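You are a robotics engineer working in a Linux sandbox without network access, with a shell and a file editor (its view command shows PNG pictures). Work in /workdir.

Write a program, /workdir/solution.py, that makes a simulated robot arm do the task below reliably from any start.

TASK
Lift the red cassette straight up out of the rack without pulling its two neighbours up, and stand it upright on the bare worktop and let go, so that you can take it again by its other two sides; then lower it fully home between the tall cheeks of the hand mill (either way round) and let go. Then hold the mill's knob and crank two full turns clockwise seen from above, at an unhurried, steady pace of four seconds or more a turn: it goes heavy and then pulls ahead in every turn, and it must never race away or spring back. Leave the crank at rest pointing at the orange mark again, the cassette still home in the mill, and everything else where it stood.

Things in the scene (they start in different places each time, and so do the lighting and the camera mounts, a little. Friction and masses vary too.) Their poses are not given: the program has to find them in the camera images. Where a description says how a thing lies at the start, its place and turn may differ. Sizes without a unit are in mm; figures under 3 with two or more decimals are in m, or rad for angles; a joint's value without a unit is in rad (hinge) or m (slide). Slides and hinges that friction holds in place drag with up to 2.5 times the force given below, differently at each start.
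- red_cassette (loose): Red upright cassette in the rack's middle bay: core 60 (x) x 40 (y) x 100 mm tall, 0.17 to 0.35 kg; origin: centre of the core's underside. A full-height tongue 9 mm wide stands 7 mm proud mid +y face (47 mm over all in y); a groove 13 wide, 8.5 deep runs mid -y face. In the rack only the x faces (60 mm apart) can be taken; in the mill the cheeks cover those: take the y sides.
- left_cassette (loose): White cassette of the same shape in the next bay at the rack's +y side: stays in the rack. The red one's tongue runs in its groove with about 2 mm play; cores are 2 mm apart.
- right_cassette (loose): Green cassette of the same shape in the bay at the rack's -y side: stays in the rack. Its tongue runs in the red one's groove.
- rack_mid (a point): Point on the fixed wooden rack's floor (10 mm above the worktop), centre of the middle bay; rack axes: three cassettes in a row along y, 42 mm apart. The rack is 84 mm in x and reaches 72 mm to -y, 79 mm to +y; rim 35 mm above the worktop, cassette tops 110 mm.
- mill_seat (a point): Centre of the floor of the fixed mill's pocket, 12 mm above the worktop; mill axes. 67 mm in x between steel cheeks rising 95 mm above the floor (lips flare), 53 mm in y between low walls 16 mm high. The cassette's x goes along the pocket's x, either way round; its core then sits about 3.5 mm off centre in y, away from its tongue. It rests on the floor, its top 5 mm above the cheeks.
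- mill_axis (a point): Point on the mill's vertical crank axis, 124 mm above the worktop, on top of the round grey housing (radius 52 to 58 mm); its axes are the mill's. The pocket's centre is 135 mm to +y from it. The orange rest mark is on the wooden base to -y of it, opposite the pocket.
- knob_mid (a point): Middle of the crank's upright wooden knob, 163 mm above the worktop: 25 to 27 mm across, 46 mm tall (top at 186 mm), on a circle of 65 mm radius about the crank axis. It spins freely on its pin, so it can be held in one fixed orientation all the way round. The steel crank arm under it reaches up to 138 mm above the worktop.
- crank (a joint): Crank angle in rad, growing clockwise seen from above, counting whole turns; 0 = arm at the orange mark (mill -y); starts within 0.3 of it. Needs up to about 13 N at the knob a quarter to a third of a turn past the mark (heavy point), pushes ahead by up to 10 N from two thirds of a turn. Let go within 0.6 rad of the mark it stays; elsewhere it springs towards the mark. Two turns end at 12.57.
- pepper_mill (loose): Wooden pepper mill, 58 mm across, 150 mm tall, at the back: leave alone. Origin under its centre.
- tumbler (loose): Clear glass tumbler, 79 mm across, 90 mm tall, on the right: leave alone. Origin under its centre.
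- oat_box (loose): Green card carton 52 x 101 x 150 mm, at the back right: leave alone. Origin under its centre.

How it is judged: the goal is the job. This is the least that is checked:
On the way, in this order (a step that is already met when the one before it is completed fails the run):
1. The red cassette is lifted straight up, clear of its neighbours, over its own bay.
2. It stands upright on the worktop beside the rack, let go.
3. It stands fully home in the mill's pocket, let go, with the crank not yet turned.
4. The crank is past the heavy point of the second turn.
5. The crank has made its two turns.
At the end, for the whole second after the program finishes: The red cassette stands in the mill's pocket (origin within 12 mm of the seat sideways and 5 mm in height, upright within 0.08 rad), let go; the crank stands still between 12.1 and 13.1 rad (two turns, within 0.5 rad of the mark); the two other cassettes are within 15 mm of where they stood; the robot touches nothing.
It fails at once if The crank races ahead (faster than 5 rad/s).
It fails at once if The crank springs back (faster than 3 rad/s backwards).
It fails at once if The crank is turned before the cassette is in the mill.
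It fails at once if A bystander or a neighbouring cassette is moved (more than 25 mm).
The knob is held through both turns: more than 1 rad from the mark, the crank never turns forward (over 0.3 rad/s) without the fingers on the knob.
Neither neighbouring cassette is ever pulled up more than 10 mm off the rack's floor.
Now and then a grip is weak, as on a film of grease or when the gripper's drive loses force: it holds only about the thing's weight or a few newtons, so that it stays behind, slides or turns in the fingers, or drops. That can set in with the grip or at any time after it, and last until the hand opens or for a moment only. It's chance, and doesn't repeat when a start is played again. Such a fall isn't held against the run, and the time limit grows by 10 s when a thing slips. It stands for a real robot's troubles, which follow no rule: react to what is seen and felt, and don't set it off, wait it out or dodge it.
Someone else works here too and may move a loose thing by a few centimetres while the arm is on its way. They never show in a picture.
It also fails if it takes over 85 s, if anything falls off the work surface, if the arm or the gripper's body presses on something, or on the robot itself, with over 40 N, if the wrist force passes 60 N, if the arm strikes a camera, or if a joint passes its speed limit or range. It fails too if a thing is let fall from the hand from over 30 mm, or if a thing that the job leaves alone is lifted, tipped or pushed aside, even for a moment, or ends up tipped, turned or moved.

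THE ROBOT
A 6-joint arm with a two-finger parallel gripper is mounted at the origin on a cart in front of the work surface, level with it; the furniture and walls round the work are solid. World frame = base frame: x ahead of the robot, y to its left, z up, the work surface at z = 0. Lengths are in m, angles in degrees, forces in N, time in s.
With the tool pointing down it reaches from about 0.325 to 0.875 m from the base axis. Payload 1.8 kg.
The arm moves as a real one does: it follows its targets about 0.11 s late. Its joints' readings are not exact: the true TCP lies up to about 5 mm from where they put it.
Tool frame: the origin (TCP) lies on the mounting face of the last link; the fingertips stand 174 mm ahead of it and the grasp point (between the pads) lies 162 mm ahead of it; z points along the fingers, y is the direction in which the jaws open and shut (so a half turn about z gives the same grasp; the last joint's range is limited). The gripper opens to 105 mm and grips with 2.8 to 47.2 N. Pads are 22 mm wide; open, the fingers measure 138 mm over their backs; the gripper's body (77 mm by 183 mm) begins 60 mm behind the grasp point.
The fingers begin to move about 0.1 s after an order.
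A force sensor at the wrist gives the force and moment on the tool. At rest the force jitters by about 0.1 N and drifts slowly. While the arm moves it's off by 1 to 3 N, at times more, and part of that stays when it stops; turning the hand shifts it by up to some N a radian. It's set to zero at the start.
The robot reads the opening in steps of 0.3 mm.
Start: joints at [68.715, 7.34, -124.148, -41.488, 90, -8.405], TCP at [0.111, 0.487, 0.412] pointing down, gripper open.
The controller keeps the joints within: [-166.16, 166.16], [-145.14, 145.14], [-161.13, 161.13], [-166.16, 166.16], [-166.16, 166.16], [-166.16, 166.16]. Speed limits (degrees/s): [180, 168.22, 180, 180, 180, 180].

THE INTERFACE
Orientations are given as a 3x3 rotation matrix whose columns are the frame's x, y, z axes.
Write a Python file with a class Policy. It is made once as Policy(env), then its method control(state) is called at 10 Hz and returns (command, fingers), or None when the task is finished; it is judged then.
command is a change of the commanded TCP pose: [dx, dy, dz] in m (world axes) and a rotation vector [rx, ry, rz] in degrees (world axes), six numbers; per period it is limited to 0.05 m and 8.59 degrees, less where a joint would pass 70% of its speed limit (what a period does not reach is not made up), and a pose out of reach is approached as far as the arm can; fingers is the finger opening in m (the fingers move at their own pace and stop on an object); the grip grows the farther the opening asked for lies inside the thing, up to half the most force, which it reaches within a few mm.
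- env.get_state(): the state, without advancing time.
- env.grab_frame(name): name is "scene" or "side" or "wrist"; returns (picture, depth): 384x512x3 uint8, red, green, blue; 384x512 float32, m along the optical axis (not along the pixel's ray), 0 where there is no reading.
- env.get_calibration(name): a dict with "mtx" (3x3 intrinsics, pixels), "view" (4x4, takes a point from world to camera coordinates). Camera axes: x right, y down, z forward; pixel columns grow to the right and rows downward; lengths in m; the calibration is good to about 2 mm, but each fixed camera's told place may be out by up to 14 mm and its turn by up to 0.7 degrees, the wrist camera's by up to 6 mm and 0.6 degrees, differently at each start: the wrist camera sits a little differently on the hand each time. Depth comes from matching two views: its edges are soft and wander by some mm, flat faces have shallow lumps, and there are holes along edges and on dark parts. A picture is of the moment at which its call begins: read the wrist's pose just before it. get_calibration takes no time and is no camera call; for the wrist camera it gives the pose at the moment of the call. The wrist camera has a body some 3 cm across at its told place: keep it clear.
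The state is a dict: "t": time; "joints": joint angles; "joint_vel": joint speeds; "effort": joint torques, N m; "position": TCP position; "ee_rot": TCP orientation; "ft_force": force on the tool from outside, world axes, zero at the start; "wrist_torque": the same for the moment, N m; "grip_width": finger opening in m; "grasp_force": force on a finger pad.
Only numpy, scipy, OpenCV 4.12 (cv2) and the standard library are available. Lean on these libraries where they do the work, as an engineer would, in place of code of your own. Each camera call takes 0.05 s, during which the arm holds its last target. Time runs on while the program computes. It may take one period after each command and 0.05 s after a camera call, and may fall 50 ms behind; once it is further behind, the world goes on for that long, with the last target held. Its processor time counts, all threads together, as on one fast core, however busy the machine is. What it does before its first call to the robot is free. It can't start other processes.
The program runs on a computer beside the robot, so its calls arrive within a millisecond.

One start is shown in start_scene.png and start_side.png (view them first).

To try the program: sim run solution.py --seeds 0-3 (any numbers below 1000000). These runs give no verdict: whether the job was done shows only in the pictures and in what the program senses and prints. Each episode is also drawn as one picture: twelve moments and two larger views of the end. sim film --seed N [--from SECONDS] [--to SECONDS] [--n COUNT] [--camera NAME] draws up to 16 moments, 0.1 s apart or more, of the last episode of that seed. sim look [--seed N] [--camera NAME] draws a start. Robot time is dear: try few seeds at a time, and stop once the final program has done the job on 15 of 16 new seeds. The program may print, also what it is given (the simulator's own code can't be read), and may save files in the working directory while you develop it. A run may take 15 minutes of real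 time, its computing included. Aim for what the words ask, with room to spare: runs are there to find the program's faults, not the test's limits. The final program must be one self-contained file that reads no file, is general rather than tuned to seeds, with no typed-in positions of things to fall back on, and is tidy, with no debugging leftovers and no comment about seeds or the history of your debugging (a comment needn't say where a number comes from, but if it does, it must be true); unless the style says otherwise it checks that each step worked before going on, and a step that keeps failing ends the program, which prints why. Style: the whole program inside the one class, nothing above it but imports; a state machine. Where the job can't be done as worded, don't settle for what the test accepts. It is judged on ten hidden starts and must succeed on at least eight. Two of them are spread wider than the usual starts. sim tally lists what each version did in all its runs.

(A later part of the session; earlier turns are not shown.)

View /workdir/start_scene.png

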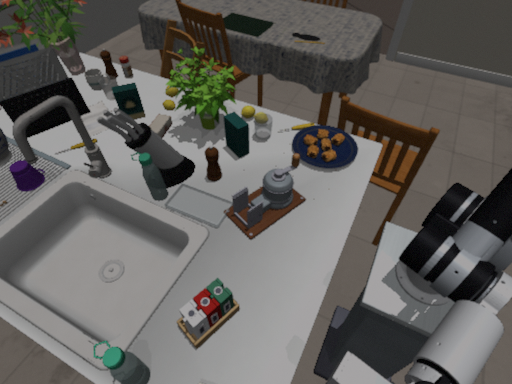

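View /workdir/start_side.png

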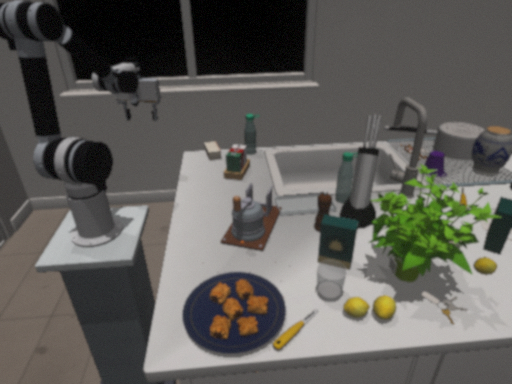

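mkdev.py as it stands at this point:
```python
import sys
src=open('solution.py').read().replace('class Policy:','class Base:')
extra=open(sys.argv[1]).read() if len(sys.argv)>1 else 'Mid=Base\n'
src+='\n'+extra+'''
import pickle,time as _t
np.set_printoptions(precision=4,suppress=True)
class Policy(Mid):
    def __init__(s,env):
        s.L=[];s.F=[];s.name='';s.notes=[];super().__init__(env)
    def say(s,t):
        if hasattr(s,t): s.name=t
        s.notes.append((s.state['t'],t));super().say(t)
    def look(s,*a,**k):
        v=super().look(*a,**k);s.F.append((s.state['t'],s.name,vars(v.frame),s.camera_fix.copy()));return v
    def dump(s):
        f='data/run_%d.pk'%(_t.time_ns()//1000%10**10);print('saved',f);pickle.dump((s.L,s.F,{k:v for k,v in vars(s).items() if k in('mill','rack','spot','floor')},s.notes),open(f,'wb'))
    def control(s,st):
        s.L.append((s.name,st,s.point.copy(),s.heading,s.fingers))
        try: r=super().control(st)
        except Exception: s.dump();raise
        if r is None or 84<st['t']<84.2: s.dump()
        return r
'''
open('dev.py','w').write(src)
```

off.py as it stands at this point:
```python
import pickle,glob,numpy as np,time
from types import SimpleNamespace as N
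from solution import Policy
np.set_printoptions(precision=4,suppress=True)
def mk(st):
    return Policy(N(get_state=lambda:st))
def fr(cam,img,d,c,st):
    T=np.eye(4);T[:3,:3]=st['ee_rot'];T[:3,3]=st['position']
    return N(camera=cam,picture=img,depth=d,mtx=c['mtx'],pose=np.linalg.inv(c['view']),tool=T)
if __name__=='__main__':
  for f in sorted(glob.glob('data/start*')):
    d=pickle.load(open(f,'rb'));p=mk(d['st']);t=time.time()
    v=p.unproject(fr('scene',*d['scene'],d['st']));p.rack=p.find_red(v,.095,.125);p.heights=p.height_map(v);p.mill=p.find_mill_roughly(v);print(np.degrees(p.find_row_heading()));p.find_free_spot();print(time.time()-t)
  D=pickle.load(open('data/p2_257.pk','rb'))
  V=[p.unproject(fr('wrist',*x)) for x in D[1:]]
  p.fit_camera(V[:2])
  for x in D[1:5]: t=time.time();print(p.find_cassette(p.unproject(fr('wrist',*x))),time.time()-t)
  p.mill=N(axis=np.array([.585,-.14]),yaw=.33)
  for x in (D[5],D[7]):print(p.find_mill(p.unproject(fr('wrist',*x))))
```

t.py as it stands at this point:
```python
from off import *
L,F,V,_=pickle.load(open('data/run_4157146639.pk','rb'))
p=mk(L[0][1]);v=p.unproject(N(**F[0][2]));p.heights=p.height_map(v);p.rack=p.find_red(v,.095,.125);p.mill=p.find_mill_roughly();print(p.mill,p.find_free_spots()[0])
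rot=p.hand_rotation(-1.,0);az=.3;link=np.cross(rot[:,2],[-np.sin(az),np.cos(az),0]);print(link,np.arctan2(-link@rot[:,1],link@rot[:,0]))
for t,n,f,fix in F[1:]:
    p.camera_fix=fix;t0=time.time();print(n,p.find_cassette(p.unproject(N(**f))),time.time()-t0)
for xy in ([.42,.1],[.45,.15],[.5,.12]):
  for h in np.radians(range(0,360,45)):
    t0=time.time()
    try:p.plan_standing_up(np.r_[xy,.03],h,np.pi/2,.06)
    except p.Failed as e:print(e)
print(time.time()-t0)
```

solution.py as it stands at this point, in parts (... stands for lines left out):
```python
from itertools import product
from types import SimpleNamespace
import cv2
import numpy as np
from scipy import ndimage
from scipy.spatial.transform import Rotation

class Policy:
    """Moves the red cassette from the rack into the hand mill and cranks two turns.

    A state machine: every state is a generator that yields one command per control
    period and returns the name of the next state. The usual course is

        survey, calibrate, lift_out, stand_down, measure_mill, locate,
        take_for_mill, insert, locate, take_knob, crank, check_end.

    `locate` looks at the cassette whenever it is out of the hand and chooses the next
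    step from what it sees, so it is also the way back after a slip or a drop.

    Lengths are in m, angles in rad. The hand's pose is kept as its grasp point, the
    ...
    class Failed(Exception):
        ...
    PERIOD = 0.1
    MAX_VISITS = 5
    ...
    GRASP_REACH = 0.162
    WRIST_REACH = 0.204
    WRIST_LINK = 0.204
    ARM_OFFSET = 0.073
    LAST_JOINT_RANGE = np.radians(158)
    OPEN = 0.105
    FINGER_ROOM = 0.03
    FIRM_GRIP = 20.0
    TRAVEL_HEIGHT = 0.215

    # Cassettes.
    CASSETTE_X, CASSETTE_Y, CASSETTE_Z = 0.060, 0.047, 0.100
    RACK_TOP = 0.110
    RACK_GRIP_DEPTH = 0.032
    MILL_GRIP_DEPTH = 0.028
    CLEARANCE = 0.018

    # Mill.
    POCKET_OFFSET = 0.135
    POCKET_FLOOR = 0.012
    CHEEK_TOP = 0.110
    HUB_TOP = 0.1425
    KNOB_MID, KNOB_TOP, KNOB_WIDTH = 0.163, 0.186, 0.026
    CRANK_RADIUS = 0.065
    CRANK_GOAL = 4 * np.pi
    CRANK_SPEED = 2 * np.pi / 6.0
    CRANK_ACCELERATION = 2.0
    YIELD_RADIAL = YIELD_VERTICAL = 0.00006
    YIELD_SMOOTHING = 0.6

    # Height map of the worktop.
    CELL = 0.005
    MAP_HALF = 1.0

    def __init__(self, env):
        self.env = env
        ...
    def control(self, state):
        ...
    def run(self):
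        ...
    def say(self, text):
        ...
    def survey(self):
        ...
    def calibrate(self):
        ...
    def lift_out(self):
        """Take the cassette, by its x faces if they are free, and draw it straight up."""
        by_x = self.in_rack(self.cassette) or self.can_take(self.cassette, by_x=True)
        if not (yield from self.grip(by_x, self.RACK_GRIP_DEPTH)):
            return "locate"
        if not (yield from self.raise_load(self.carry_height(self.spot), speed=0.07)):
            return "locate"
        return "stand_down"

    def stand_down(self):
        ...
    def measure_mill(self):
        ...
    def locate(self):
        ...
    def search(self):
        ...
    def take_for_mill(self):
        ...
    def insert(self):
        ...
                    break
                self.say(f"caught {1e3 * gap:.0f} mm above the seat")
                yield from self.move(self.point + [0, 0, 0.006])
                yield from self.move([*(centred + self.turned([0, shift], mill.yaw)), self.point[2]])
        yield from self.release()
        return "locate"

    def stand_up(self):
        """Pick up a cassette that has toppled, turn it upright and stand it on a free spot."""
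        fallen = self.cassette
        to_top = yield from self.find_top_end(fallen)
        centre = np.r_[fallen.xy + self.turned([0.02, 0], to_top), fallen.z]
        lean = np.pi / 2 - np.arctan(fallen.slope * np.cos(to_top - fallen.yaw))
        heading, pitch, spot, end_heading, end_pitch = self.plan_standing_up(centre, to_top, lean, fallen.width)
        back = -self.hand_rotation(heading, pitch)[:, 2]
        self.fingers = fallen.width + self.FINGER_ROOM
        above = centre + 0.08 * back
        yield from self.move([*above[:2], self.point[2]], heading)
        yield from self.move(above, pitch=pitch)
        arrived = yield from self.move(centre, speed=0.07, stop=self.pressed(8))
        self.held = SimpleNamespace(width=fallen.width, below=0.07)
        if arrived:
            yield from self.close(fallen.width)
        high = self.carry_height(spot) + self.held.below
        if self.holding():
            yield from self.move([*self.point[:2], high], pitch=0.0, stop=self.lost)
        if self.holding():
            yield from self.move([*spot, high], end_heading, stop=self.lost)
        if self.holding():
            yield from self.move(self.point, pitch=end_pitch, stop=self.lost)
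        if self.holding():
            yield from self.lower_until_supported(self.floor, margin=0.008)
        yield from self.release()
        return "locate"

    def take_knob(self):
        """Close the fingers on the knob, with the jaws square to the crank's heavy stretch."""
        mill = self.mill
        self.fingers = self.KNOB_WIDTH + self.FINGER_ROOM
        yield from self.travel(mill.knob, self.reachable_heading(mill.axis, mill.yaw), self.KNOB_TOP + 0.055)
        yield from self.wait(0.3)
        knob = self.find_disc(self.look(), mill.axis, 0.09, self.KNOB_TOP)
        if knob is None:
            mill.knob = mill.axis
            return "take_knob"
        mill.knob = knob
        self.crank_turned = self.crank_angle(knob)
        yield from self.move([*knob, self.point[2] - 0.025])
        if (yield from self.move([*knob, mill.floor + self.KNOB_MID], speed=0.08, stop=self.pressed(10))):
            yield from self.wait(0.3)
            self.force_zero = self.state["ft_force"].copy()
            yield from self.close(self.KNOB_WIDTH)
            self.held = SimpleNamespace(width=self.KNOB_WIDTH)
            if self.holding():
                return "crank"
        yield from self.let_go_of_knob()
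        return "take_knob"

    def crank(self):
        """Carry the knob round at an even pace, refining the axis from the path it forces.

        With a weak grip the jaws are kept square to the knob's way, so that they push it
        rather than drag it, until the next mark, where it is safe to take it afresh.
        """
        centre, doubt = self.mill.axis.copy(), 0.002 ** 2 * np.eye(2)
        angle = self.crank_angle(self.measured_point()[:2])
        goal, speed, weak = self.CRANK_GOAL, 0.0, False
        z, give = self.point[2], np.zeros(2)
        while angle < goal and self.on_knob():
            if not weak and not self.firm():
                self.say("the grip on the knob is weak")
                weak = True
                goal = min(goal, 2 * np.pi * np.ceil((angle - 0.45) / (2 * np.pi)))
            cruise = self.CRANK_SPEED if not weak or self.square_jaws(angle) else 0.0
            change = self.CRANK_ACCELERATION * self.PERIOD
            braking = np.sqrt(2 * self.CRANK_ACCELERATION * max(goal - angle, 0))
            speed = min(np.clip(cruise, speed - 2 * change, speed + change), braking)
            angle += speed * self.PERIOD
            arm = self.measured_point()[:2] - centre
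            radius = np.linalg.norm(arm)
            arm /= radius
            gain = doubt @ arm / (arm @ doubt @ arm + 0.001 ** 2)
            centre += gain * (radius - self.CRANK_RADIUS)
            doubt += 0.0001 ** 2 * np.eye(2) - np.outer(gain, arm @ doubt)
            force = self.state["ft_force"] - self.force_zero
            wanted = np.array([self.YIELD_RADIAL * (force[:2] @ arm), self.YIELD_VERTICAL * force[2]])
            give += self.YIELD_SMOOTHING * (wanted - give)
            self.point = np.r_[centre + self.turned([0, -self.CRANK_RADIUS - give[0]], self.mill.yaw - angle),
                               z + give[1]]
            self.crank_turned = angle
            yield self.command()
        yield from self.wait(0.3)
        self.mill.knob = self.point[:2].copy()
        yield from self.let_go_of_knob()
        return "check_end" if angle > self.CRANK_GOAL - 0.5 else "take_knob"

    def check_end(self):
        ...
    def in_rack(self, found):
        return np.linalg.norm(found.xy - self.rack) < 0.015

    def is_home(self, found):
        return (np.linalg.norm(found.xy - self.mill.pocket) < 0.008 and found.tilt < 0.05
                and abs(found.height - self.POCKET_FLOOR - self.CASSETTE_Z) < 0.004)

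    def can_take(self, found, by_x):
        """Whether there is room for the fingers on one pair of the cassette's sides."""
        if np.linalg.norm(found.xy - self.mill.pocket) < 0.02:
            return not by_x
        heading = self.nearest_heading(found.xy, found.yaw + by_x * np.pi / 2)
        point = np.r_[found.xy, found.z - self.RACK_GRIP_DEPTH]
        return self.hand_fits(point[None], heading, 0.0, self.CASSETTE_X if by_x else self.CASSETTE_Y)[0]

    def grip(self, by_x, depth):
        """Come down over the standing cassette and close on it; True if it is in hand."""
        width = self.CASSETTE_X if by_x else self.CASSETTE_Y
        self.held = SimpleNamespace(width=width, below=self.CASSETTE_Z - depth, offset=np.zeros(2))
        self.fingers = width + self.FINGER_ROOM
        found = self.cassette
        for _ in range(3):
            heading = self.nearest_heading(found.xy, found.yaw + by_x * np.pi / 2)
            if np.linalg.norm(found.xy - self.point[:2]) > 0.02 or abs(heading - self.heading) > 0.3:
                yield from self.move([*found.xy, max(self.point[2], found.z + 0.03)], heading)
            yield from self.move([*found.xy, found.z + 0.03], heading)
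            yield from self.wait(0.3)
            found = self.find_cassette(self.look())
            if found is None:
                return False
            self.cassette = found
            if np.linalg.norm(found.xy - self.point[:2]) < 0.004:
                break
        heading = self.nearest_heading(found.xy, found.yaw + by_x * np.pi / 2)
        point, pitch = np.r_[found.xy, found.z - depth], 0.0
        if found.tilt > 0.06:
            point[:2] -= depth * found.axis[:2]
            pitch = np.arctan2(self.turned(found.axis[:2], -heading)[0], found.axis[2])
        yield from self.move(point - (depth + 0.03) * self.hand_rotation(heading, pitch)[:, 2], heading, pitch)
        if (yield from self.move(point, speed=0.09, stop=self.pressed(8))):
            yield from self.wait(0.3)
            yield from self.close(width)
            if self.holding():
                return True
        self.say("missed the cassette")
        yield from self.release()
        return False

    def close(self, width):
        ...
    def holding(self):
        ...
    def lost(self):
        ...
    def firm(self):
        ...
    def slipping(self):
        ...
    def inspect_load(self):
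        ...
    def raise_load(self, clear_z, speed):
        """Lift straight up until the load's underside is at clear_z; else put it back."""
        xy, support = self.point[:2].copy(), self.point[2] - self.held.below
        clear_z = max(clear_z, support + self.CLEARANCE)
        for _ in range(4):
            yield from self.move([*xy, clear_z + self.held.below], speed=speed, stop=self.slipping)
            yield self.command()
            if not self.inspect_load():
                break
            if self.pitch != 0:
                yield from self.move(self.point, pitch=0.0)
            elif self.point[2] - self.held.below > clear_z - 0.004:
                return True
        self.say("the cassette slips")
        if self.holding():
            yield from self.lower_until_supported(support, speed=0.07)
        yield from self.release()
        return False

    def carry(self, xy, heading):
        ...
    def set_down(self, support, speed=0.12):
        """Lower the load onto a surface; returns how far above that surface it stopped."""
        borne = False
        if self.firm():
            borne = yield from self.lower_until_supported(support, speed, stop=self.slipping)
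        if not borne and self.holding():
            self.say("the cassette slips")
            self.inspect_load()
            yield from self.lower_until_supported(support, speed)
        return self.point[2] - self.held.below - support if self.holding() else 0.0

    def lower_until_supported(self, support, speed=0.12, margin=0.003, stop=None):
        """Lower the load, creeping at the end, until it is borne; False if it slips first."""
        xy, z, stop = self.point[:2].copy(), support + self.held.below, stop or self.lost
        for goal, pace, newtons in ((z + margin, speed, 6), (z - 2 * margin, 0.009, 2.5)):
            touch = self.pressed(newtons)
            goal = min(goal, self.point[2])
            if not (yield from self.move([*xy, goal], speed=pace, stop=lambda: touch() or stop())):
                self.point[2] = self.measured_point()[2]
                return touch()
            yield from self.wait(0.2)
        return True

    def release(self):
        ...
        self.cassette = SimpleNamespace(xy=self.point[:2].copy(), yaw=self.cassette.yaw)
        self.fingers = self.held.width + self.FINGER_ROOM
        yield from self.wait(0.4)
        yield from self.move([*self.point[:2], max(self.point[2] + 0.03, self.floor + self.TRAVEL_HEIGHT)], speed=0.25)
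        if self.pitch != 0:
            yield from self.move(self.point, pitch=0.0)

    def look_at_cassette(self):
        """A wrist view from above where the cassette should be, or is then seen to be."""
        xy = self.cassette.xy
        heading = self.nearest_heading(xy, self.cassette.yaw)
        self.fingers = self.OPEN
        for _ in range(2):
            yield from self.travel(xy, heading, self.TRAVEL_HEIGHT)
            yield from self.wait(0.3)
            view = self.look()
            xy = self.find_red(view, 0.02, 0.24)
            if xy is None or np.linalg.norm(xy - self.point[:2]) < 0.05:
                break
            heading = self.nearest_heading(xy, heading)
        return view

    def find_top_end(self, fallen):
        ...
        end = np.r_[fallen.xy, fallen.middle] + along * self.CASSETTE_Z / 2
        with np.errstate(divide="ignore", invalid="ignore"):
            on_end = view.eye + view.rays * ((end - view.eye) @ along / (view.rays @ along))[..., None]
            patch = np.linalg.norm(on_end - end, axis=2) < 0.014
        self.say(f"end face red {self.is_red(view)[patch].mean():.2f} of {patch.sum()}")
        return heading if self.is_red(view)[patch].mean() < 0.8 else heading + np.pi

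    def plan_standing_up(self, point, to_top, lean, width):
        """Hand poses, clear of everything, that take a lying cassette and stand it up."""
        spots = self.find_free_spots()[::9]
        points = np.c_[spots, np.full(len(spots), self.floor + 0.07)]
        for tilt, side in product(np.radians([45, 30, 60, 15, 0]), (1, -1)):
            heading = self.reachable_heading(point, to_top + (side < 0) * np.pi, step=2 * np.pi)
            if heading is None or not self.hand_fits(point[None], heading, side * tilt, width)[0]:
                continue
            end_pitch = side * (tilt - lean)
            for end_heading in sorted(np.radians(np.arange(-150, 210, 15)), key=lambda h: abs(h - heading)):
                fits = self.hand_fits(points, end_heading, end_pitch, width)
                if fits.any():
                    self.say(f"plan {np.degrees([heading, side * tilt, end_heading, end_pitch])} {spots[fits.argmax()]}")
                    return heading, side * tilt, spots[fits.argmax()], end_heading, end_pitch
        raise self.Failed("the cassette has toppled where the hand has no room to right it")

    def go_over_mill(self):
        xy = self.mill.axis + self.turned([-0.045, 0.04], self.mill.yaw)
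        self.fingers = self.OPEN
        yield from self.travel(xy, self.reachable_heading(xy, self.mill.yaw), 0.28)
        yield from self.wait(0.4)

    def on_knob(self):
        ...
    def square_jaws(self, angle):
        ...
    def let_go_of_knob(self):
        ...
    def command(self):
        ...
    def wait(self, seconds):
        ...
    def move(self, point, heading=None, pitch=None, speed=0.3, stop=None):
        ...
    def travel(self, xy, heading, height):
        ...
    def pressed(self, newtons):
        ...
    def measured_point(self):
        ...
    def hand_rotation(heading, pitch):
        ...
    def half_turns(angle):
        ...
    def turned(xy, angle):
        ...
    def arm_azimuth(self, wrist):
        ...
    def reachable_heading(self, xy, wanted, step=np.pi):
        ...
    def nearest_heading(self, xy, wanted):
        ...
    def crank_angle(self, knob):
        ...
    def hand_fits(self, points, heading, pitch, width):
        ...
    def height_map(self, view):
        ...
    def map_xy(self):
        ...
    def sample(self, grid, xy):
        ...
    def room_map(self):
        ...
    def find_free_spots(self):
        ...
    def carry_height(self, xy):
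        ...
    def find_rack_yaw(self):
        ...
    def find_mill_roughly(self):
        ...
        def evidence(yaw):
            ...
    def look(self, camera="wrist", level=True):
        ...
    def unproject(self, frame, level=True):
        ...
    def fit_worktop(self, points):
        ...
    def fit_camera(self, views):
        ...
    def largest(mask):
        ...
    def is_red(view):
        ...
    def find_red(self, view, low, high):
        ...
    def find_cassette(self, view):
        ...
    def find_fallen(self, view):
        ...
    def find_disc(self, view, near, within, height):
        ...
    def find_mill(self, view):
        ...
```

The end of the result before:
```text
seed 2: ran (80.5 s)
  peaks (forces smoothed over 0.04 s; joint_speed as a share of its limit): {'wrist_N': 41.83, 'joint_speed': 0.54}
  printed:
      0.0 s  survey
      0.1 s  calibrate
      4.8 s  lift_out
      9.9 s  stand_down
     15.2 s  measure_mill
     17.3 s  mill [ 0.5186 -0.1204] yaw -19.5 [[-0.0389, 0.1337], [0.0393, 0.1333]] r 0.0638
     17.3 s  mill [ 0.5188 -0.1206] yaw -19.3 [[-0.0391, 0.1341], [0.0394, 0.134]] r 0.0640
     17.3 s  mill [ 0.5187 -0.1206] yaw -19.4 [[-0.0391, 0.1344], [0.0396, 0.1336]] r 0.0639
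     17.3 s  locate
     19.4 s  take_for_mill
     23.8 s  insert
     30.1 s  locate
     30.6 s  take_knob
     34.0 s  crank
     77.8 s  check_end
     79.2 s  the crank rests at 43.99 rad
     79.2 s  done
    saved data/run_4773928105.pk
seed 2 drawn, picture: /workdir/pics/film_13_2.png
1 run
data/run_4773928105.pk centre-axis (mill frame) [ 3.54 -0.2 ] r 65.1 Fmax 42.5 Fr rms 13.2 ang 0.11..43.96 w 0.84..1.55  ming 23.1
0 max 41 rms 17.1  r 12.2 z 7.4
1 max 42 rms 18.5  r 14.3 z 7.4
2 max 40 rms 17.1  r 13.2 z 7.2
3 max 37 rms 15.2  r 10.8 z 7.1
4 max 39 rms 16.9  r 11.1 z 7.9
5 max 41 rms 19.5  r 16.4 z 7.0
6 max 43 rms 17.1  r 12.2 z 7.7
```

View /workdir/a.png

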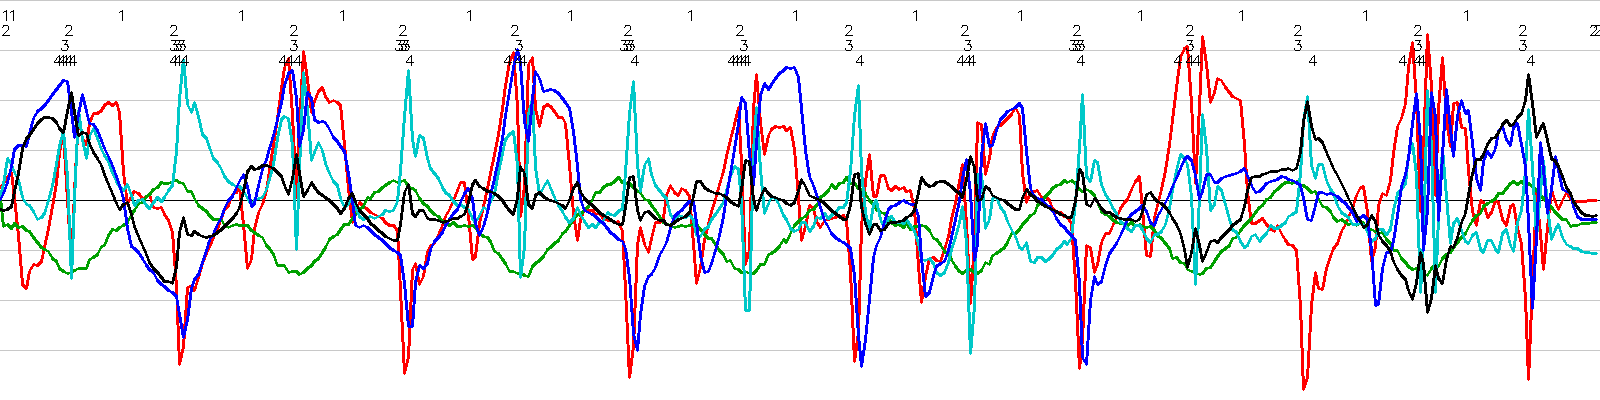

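```bash
cd /workdir; cat > idn.py <<'E'
import pickle,numpy as np,cv2,sys
np.set_printoptions(precision=2,suppress=True,linewidth=200)
def ik(p):
    w=p+[0,0,.162+.0422];rr=np.hypot(w[:,0],w[:,1]);q1=np.arctan2(w[:,1],w[:,0])-np.arcsin(.0731/rr)
    r=np.sqrt(rr**2-.0731**2)-.2037;z=w[:,2]-.277;D=np.hypot(r,z);A,B=.3937,.3212
    q3=-np.arccos((D*D-A*A-B*B)/(2*A*B));q2=np.arctan2(r,z)-np.arccos((A*A+D*D-B*B)/(2*A*D))
    return np.c_[q1,q2,q3,np.pi/2-q2+q3]
L,F,V,_=pickle.load(open(sys.argv[1],'rb'))
q=np.radians([l[1]['joints'][:4] for l in L]);qd=np.radians([l[1]['joint_vel'][:4] for l in L]);tau=np.array([l[1]['effort'][:4] for l in L]);c=ik(np.array([l[2] for l in L]));t=np.array([l[1]['t'] for l in L])
f=np.array([l[1]['ft_force'] for l in L]);cr=np.array([l[0]=='crank' for l in L])
a=q[:,1];b=a-q[:,2]
ims=[]
for j in range(4):
    i=np.flatnonzero(cr)[5:-20]
    def fit(d,lam):
        cd=np.interp(np.arange(len(t))-d,np.arange(len(t)),c[:,j]);e=cd-q[:,j]
        I=np.zeros(len(e))
        for k in range(i[0],len(e)):I[k]=I[k-1]*lam+.05*(e[k]+e[k-1])
        X=np.c_[e,I,qd[:,j],np.gradient(cd)*10,np.sin(a),np.sin(b),np.ones(len(e)),np.arange(len(e))/100][i];k=np.linalg.lstsq(X,tau[i,j],rcond=None)[0]
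        return (X@k-tau[i,j]).std(),d,lam,k
    print(j+1,tau[i,j].std(),min((fit(d,l) for d in np.arange(.2,1.6,.1) for l in (1,.97,.9,.8)),key=lambda r:r[0]))
    # friction: tau + J^T f - gravity
    p=np.array([l[1]['position']+.162*l[1]['ee_rot'][:,2] for l in L]);u=np.c_[np.cos(q[:,0]),np.sin(q[:,0])];fr=(f[:,:2]*u).sum(1);r=(p[:,:2]*u).sum(1)
    o=[None,(0*a,.277+0*a),(.3937*np.sin(a),.277+.3937*np.cos(a)),(.3937*np.sin(a)+.3212*np.sin(b),.277+.3937*np.cos(a)+.3212*np.cos(b))][j]
    ext=p[:,0]*f[:,1]-p[:,1]*f[:,0] if j==0 else (fr*(p[:,2]-o[1])-f[:,2]*(r-o[0]))*(-1 if j==2 else 1)
    X=np.c_[np.tanh(qd[:,j]/.005),qd[:,j],np.sin(a),np.sin(b),np.ones(len(a))][i];y=(tau[:,j]+ext)[i];k=np.linalg.lstsq(X,y,rcond=None)[0];print('   fric',k,(X@k-y).std())
    im=np.full((300,1600,3),255,np.uint8);im[150]=0;ii=i[50:210]
    def pl(y,col): cv2.polylines(im,[np.c_[np.arange(len(y))*10,150-y].astype(np.int32)],False,col,2)
    g=(X[:,2:]@k[2:])[50:210]
    pl((tau[ii,j]-g)*8,(0,0,255));pl(ext[ii]*8,(0,160,0));pl(qd[ii,j]*500,(0,0,0));pl((np.interp(ii-.7,np.arange(len(t)),c[:,j])-q[ii,j])*8000,(255,0,0));ims.append(im)
cv2.imwrite('a.png',np.vstack(ims))
E
python3 idn.py data/run_4773928105.pk
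```

View /workdir/a.png

```text
1 13.266043397936095 (np.float64(0.7948000104492499), np.float64(0.6000000000000001), 1, array([1834.09,   34.6 , -153.87,   93.54,    9.77,    3.22,   -9.62,   -1.76]))
   fric [ 11.57   4.41  -0.31 -10.31   5.95] 2.6320301385151486
2 15.752488615612526 (np.float64(3.8357251972831916), np.float64(1.5000000000000004), 0.8, array([ 2334.4 , -5056.65,   123.59,    52.4 ,  -308.58,   381.81,  -103.8 ,    -1.69]))
   fric [  15.79   17.95 -161.55  155.78  -44.6 ] 3.7967334519305367
3 11.86941757730765 (np.float64(2.478159698408858), np.float64(1.3000000000000003), 0.8, array([ 1191.71, -2449.68,    80.31,   -11.36,  -188.91,   292.72,   -80.53,     1.05]))
   fric [  8.01   8.57  54.29 -54.81  19.21] 1.725992386530296
4 1.8811600294708415 (np.float64(0.6664082178616636), np.float64(0.5000000000000001), 0.9, array([ 321.09, -236.72,   -3.52,    4.49,   15.98,    0.94,   -7.14,   -0.64]))
   fric [ 2.47  4.87  3.6  -2.58 -3.12] 0.8445880835196062
```

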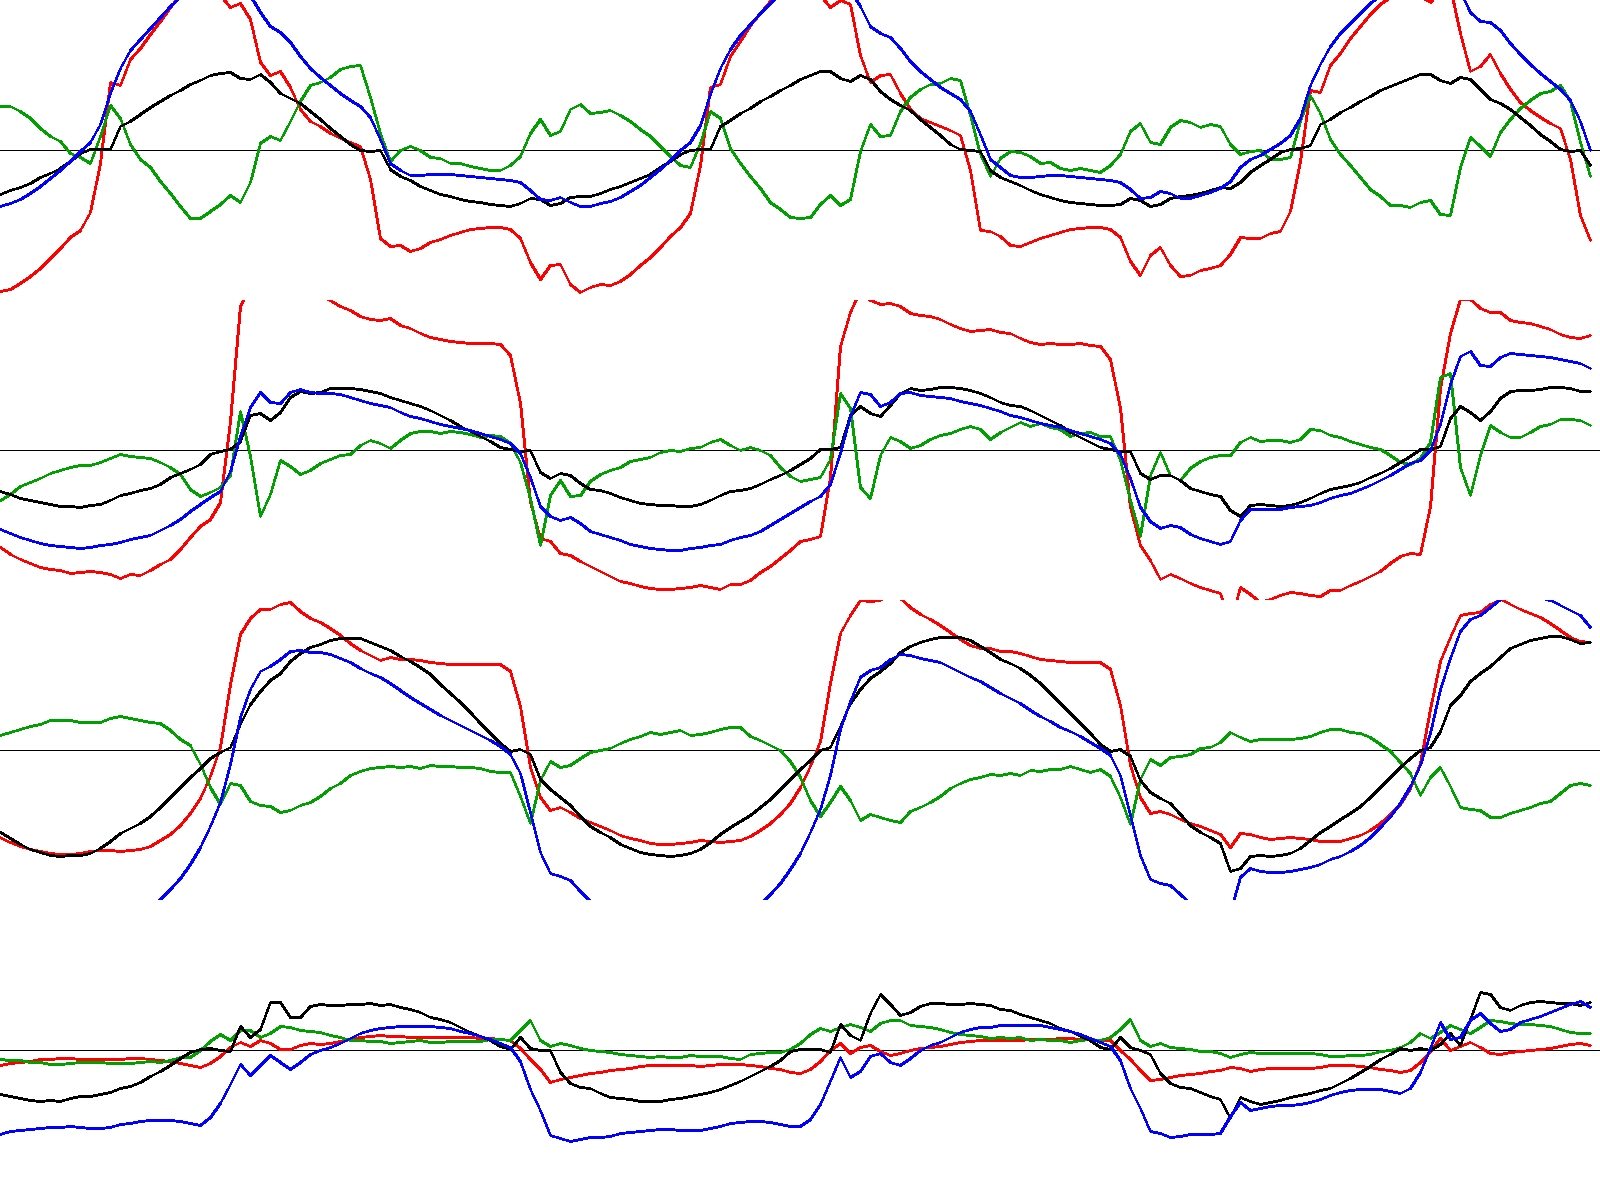

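```bash
cd /workdir; cat > x1.py <<'E'
class Mid(Base):
    CRANK_GOAL=12*np.pi
    G=[(14,10,.35,8,.012),(14,10,.35,8,.012),(0,0,.3,8,.012),(14,10,.35,10,.012),(14,10,.35,6,.0015),(14,10,.35,4.5,.012)]
    def command(s):
        g=s.G[int(np.clip(s.crank_turned/2/np.pi,0,5))]
        s.YIELD_RADIAL,s.YIELD_VERTICAL,s.YIELD_SMOOTHING,s.CRANK_SPEED=g[0]*1e-5,g[1]*1e-5,g[2],2*np.pi/g[3]
        if s.name=='crank' and s.fingers<.03: s.fingers=s.state['grip_width']-g[4] if g[4]>.01 else .0238;s.FIRM_GRIP=1
        return super().command()
E
python3 mkdev.py x1.py; sim run dev.py --seeds 2 | tee out.txt | tail -7;python3 ck.py $(grep -o 'data/run.*pk' out.txt)
```

View /workdir/a.png

```text
     34.0 s  crank
     80.5 s  check_end
     81.8 s  the crank rests at 37.72 rad
     81.8 s  done
    saved data/run_4923969806.pk
seed 2 drawn, picture: /workdir/pics/film_14_2.png
1 run
data/run_4923969806.pk centre-axis (mill frame) [ 2.2  -0.18] r 65.0 Fmax 41.1 Fr rms 11.6 ang 0.09..37.69 w 0.52..1.77  ming 23.1
0 max 41 rms 14.5  r 9.6 z 6.1
1 max 40 rms 15.9  r 11.4 z 6.5
2 max 36 rms 19.4  r 13.8 z 10.2
3 max 37 rms 13.9  r 9.8 z 6.1
4 max 39 rms 15.4  r 11.2 z 7.0
5 max 41 rms 16.7  r 12.3 z 7.9
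```

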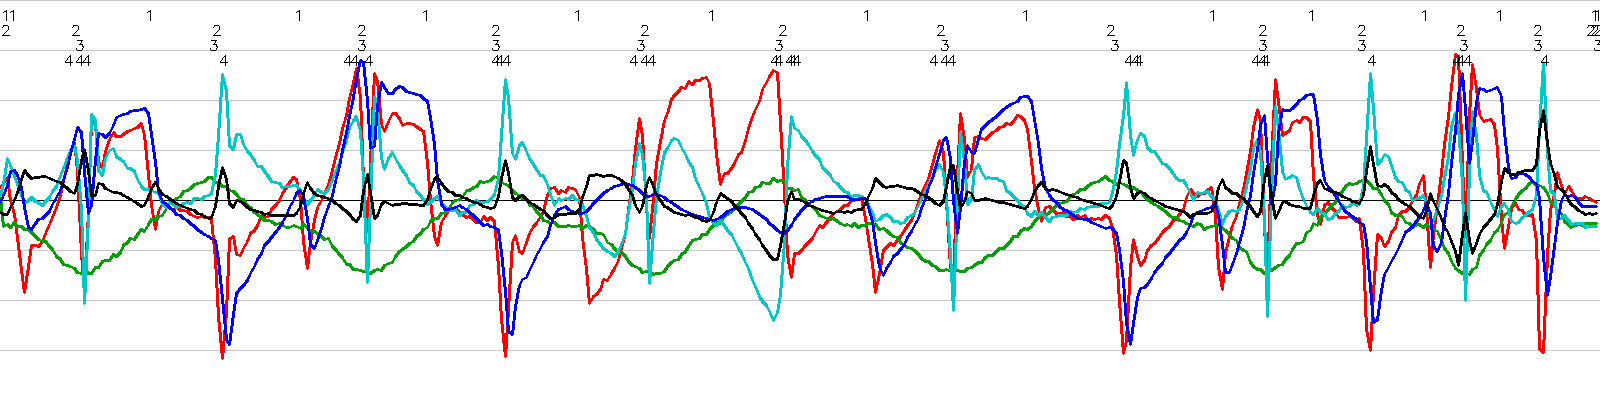

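```bash
cd /workdir; python3 - <<'E'
s=open('solution.py').read()
def rep(a,b):
    global s
    assert s.count(a)==1,(s.count(a),a); s=s.replace(a,b)
def block(a,b,new):
    global s
    i=s.index(a);j=s.index(b,i);s=s[:i]+new+s[j:]
rep('''    YIELD_RADIAL = YIELD_VERTICAL = 0.00006
    YIELD_SMOOTHING = 0.6
''','''    YIELD_PER_NEWTON = 0.00016
''')
block('''            force = self.state["ft_force"] - self.force_zero''','''            self.point = np.r_[centre''','''            force = self.state["ft_force"] - self.force_zero
            give += 0.3 * (self.YIELD_PER_NEWTON * np.array([force[:2] @ arm, force[2]]) - give)
''')
rep("KNOB_MID, KNOB_TOP, KNOB_WIDTH = 0.163,","KNOB_GRIP, KNOB_TOP, KNOB_WIDTH = 0.166,")
rep("self.KNOB_MID","self.KNOB_GRIP")
block("    def lower_until_supported(","    def look_at_cassette",'''    def lower_until_supported(self, support, speed=0.06, margin=0.003, stop=None):
        """Lower the load, creeping at the end, until it is borne; False if `stop` ends it first."""
        stop = stop or self.lost

        def sink(z, pace, newtons):
            touch = self.pressed(newtons)
            clear = yield from self.move([*self.point[:2], z], speed=pace, stop=lambda: touch() or stop())
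            if not clear:
                self.point[2] = self.measured_point()[2]
            return clear

        for _ in range(4):
            arrived = yield from sink(min(support + self.held.below + margin, self.point[2]), speed, 6)
            if stop():
                return False
            if not arrived:
                self.point[2] += 0.002
            yield from self.wait(0.2 if arrived else 0.4)
            touched = not (yield from sink(self.point[2] - 3 * margin, 0.009, 2.5))
            if touched or arrived:
                break
        return not stop()

    def release(self):
        """Open the fingers and rise clear of the cassette."""
        self.cassette = SimpleNamespace(xy=self.point[:2].copy(), yaw=self.heading)
        if self.held.width == self.CASSETTE_X and not self.in_rack(self.cassette):
            self.cassette.yaw += np.pi / 2
        self.fingers = self.held.width + self.FINGER_ROOM
        yield from self.wait(0.4)
        yield from self.move([*self.point[:2], max(self.point[2] + 0.06, self.floor + self.TRAVEL_HEIGHT)], speed=0.25)
        if self.pitch != 0:
            yield from self.move(self.point, pitch=0.0)

''')
rep('''            yield from self.lower_until_supported(support, speed)
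        return''','''            yield from self.lower_until_supported(support)
        return''')
rep("lower_until_supported(support, speed=0.07)","lower_until_supported(support)")
rep("yield from self.travel(xy, heading, self.TRAVEL_HEIGHT)\n","yield from self.travel(xy, heading, max(self.TRAVEL_HEIGHT, self.point[2] - self.floor))\n")
rep('''    def can_take(''','''    def grasp_heading(self, found, by_x):
        """In the rack the camera is kept on the mill's side; elsewhere the hand turns least."""
        if self.in_rack(found):
            return self.reachable_heading(found.xy, found.yaw - np.pi / 2)
        return self.nearest_heading(found.xy, found.yaw + by_x * np.pi / 2)

    def can_take(''')
assert s.count("heading = self.nearest_heading(found.xy, found.yaw + by_x * np.pi / 2)")==3
s=s.replace("heading = self.nearest_heading(found.xy, found.yaw + by_x * np.pi / 2)","heading = self.grasp_heading(found, by_x)")
block("    def stand_up(","    def take_knob",'''    def stand_up(self):
        """Stand a toppled cassette up on a free spot, or first lay it where that can be done."""
        fallen = self.cassette
        to_top = yield from self.find_top_end(fallen)
        plan = self.plan_standing_up(fallen, to_top)
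        self.held = SimpleNamespace(width=fallen.width, below=plan.below)
        self.fingers = fallen.width + self.FINGER_ROOM
        above = plan.point - 0.08 * self.hand_rotation(plan.heading, plan.pitch)[:, 2]
        yield from self.move([*above[:2], self.point[2]], plan.heading)
        yield from self.move(above, pitch=plan.pitch)
        if (yield from self.move(plan.point, speed=0.08, stop=self.pressed(8))):
            yield from self.close(fallen.width)
            high = self.carry_height(plan.spot) + self.RIGHTING_GRIP
            for xy, heading, pitch in ((plan.point[:2], plan.heading, 0.0), (plan.spot, plan.end_heading, 0.0),
                                       (plan.spot, plan.end_heading, plan.end_pitch)):
                if self.holding():
                    yield from self.move([*xy, high], heading, pitch, stop=self.lost)
            if self.holding():
                yield from self.lower_until_supported(self.floor, speed=0.1, margin=0.008)
        yield from self.release()
        return "locate"

''')
rep("    CLEARANCE = 0.018\n","    RIGHTING_GRIP = 0.070\n    CLEARANCE = 0.018\n")
block("    def plan_standing_up","    def go_over_mill",'''    def plan_standing_up(self, fallen, to_top):
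        """Clear hand poses that take a lying cassette and put it down again.

        The hand leans towards the cassette's top end to take it and the other way to stand
        it up. Failing that, it takes it from straight above and lays it where there is room.
        """
        towards_top = self.turned([self.RIGHTING_GRIP - self.CASSETTE_Z / 2, 0], to_top)
        rise = fallen.slope * np.cos(to_top - fallen.yaw)
        point = np.r_[fallen.xy + towards_top, fallen.z + rise * np.linalg.norm(towards_top)]
        spots = self.find_free_spots()[::9]
        standing = np.c_[spots, np.full(len(spots), self.floor + self.RIGHTING_GRIP)]
        lying = np.c_[spots, np.full(len(spots), self.floor + 0.027)]
        for tilt, side in product(np.radians([45, 30, 60, 0]), (1, -1)):
            heading = self.reachable_heading(point, to_top + (side < 0) * np.pi, step=2 * np.pi)
            if heading is None or not self.hand_fits(point[None], heading, side * tilt, fallen.width)[0]:
                continue
            if tilt:
                end_pitch, below = side * (tilt - np.pi / 2 + np.arctan(rise)), self.RIGHTING_GRIP
                needs = [(standing, end_pitch)]
            else:
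                end_pitch, below = side * np.arctan(rise), 0.03
                needs = [(lying, side * np.pi / 4), (lying + [0, 0, -0.003], side * np.pi / 3.5),
                         (standing, -side * np.pi / 4)]
            options = []
            for end_heading in np.radians(np.arange(-150, 210, 15)):
                fits = np.all([self.hand_fits(at, end_heading, pitch, fallen.width) for at, pitch in needs], axis=0)
                if fits.any():
                    spot = spots[fits.argmax()]
                    options.append((np.linalg.norm(spot - self.spot) + 0.05 * abs(end_heading - heading), end_heading, spot))
            if options:
                _, end_heading, spot = min(options, key=lambda option: option[0])
                self.say(f"plan {np.degrees([heading, side * tilt, end_heading, end_pitch])} {spot}")
                return SimpleNamespace(point=point, heading=heading, pitch=side * tilt, spot=spot,
                                       end_heading=end_heading, end_pitch=end_pitch, below=below)
        raise self.Failed("the cassette has toppled where the hand has no room to take it")

''')
rep('''(lying, side * np.pi / 4), (lying + [0, 0, -0.003], side * np.pi / 3.5),
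                         (standing, -side * np.pi / 4)]''','''(lying, side * np.pi / 4), (standing, -side * np.pi / 4)]''')
open('solution.py','w').write(s)
E
cat > t.py <<'E'
from off import *
L,F,V,_=pickle.load(open('data/run_4157146639.pk','rb'))
p=mk(L[0][1]);v=p.unproject(N(**F[0][2]));p.heights=p.height_map(v);p.rack=p.find_red(v,.095,.125);p.mill=p.find_mill_roughly();p.spot=p.find_free_spots()[0]
for xy in ([.41,.1],[.45,.13],[.5,.12]):
  for h in np.radians(range(0,360,45)):
    t0=time.time()
    try:p.plan_standing_up(N(xy=np.array(xy),z=.03,slope=0,yaw=h,width=.06),h)
    except p.Failed as e:print(e)
  print(time.time()-t0)
E
python3 t.py
cat > x2.py <<'E'
class Mid(Base):
    # development only: force a drop in mid-carry
    dropped=False;n=0
    def command(s):
        c,f=super().command()
        far=s.rack is not None and s.held is not None and np.linalg.norm(s.measured_point()[:2]-s.rack)>.125
        if not s.dropped and s.name=='stand_down' and far: s.dropped=True;s.n=3
        if s.n>0: s.n-=1;f=.0605
        return c,f
E
python3 mkdev.py x2.py; sim run dev.py --seeds 6-8
```

```text
the cassette has toppled where the hand has no room to take it
  0.0 s  plan [45.  0. 75.  0.] [0.405 0.065]
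  0.0 s  plan [ 90.   0. 120.   0.] [0.405 0.085]
  0.0 s  plan [135.  30. 120. -60.] [0.405 0.085]
  0.0 s  plan [  0.  -0. -60.  -0.] [0.405 0.085]
  0.0 s  plan [-135.    0.  -90.    0.] [0.405 0.085]
  0.0 s  plan [-90.  45. -90. -45.] [0.405 0.085]
  0.0 s  plan [135. -45. 120.  45.] [0.405 0.085]
0.09292984008789062
the cassette has toppled where the hand has no room to take it
the cassette has toppled where the hand has no room to take it
the cassette has toppled where the hand has no room to take it
the cassette has toppled where the hand has no room to take it
the cassette has toppled where the hand has no room to take it
  0.0 s  plan [-135.   30. -120.  -60.] [0.39  0.035]
  0.0 s  plan [ -90.   30. -105.  -60.] [0.39  0.035]
the cassette has toppled where the hand has no room to take it
0.01794600486755371
the cassette has toppled where the hand has no room to take it
the cassette has toppled where the hand has no room to take it
the cassette has toppled where the hand has no room to take it
the cassette has toppled where the hand has no room to take it
the cassette has toppled where the hand has no room to take it
  0.0 s  plan [-135.    0.  -90.    0.] [0.405 0.085]
  0.0 s  plan [-90.   0. -90.   0.] [0.405 0.085]
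the cassette has toppled where the hand has no room to take it
0.017859458923339844
seed 6: ran (63.66 s, 0.11 s of it while the program computed)
  peaks (forces smoothed over 0.04 s; joint_speed as a share of its limit): {'wrist_N': 37.2, 'joint_speed': 0.51}
  printed:
      0.0 s  survey
      0.1 s  calibrate
      4.4 s  lift_out
      9.5 s  stand_down
     10.7 s  the cassette slips
     12.0 s  measure_mill
     14.2 s  mill [ 0.6519 -0.1996] yaw -6.2 [[-0.0393, 0.135], [0.0392, 0.134]] r 0.0635
     14.2 s  mill [ 0.6521 -0.1997] yaw -6.1 [[-0.0394, 0.1347], [0.0395, 0.134]] r 0.0635
     14.2 s  mill [ 0.6522 -0.1996] yaw -6.0 [[-0.0393, 0.1347], [0.0391, 0.1341]] r 0.0637
     14.2 s  locate
     17.6 s  fallen 0.097 0.044
     17.6 s  stand_up
     18.9 s  end face red 0.31 of 331
     18.9 s  plan [ -9.8719  45.     -30.     -45.044 ] [0.5239 0.2362]
     32.2 s  locate
     32.6 s  take_for_mill
     36.9 s  insert
     43.5 s  locate
     43.9 s  take_knob
     47.3 s  crank
     61.0 s  check_end
     62.3 s  the crank rests at 12.52 rad
     62.3 s  done
    saved data/run_5084105563.pk
seed 7: ran (70.15 s, 0.05 s of it while the program computed)
  peaks (forces smoothed over 0.04 s; joint_speed as a share of its limit): {'wrist_N': 35.43, 'joint_speed': 0.69}
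  printed:
      0.0 s  survey
      0.1 s  calibrate
      4.3 s  lift_out
      9.4 s  stand_down
     10.6 s  the cassette slips
     12.1 s  measure_mill
     13.8 s  mill [ 0.5444 -0.0602] yaw -12.9 [[-0.0395, 0.1335], [0.0392, 0.1334]] r 0.0637
     13.8 s  mill [ 0.5442 -0.0602] yaw -12.9 [[-0.0394, 0.1339], [0.0394, 0.1333]] r 0.0635
     13.8 s  mill [ 0.5445 -0.0603] yaw -12.8 [[-0.0392, 0.1342], [0.0393, 0.133]] r 0.0636
     13.8 s  locate
     16.7 s  fallen 0.096 0.045
     16.7 s  stand_up
     17.9 s  end face red 0.34 of 345
     17.9 s  plan [-25.8637  45.     -30.     -45.162 ] [0.4449 0.2013]
     33.0 s  locate
     33.5 s  take_for_mill
     38.1 s  insert
     47.3 s  caught 99 mm above the seat
     49.9 s  locate
     50.3 s  take_knob
     53.7 s  crank
     67.5 s  check_end
     68.8 s  the crank rests at 12.66 rad
     68.8 s  done
    saved data/run_5106212328.pk
seed 8: ran (28.35 s)
  peaks (forces smoothed over 0.04 s; joint_speed as a share of its limit): {'wrist_N': 2.77, 'joint_speed': 0.57}
  printed:
      0.0 s  survey
      0.1 s  calibrate
      4.6 s  lift_out
      9.7 s  stand_down
     10.8 s  the cassette slips
     12.2 s  measure_mill
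     14.4 s  mill [ 0.4693 -0.0639] yaw 12.4 [[-0.0392, 0.1345], [0.0392, 0.1336]] r 0.0636
     14.4 s  mill [ 0.4693 -0.0639] yaw 12.4 [[-0.0392, 0.1352], [0.0392, 0.1333]] r 0.0635
     14.4 s  mill [ 0.4692 -0.0638] yaw 12.3 [[-0.0392, 0.1341], [0.0392, 0.1336]] r 0.0636
     14.4 s  locate
     16.1 s  search
     18.4 s  search
     20.6 s  search
     22.8 s  search
     24.9 s  search
     27.1 s  giving up: the step 'search' keeps failing
    saved data/run_5056899236.pk
seed 6 drawn, picture: /workdir/pics/film_17_6.png
seed 7 drawn, picture: /workdir/pics/film_17_7.png
seed 8 drawn, picture: /workdir/pics/film_17_8.png
3 run
```

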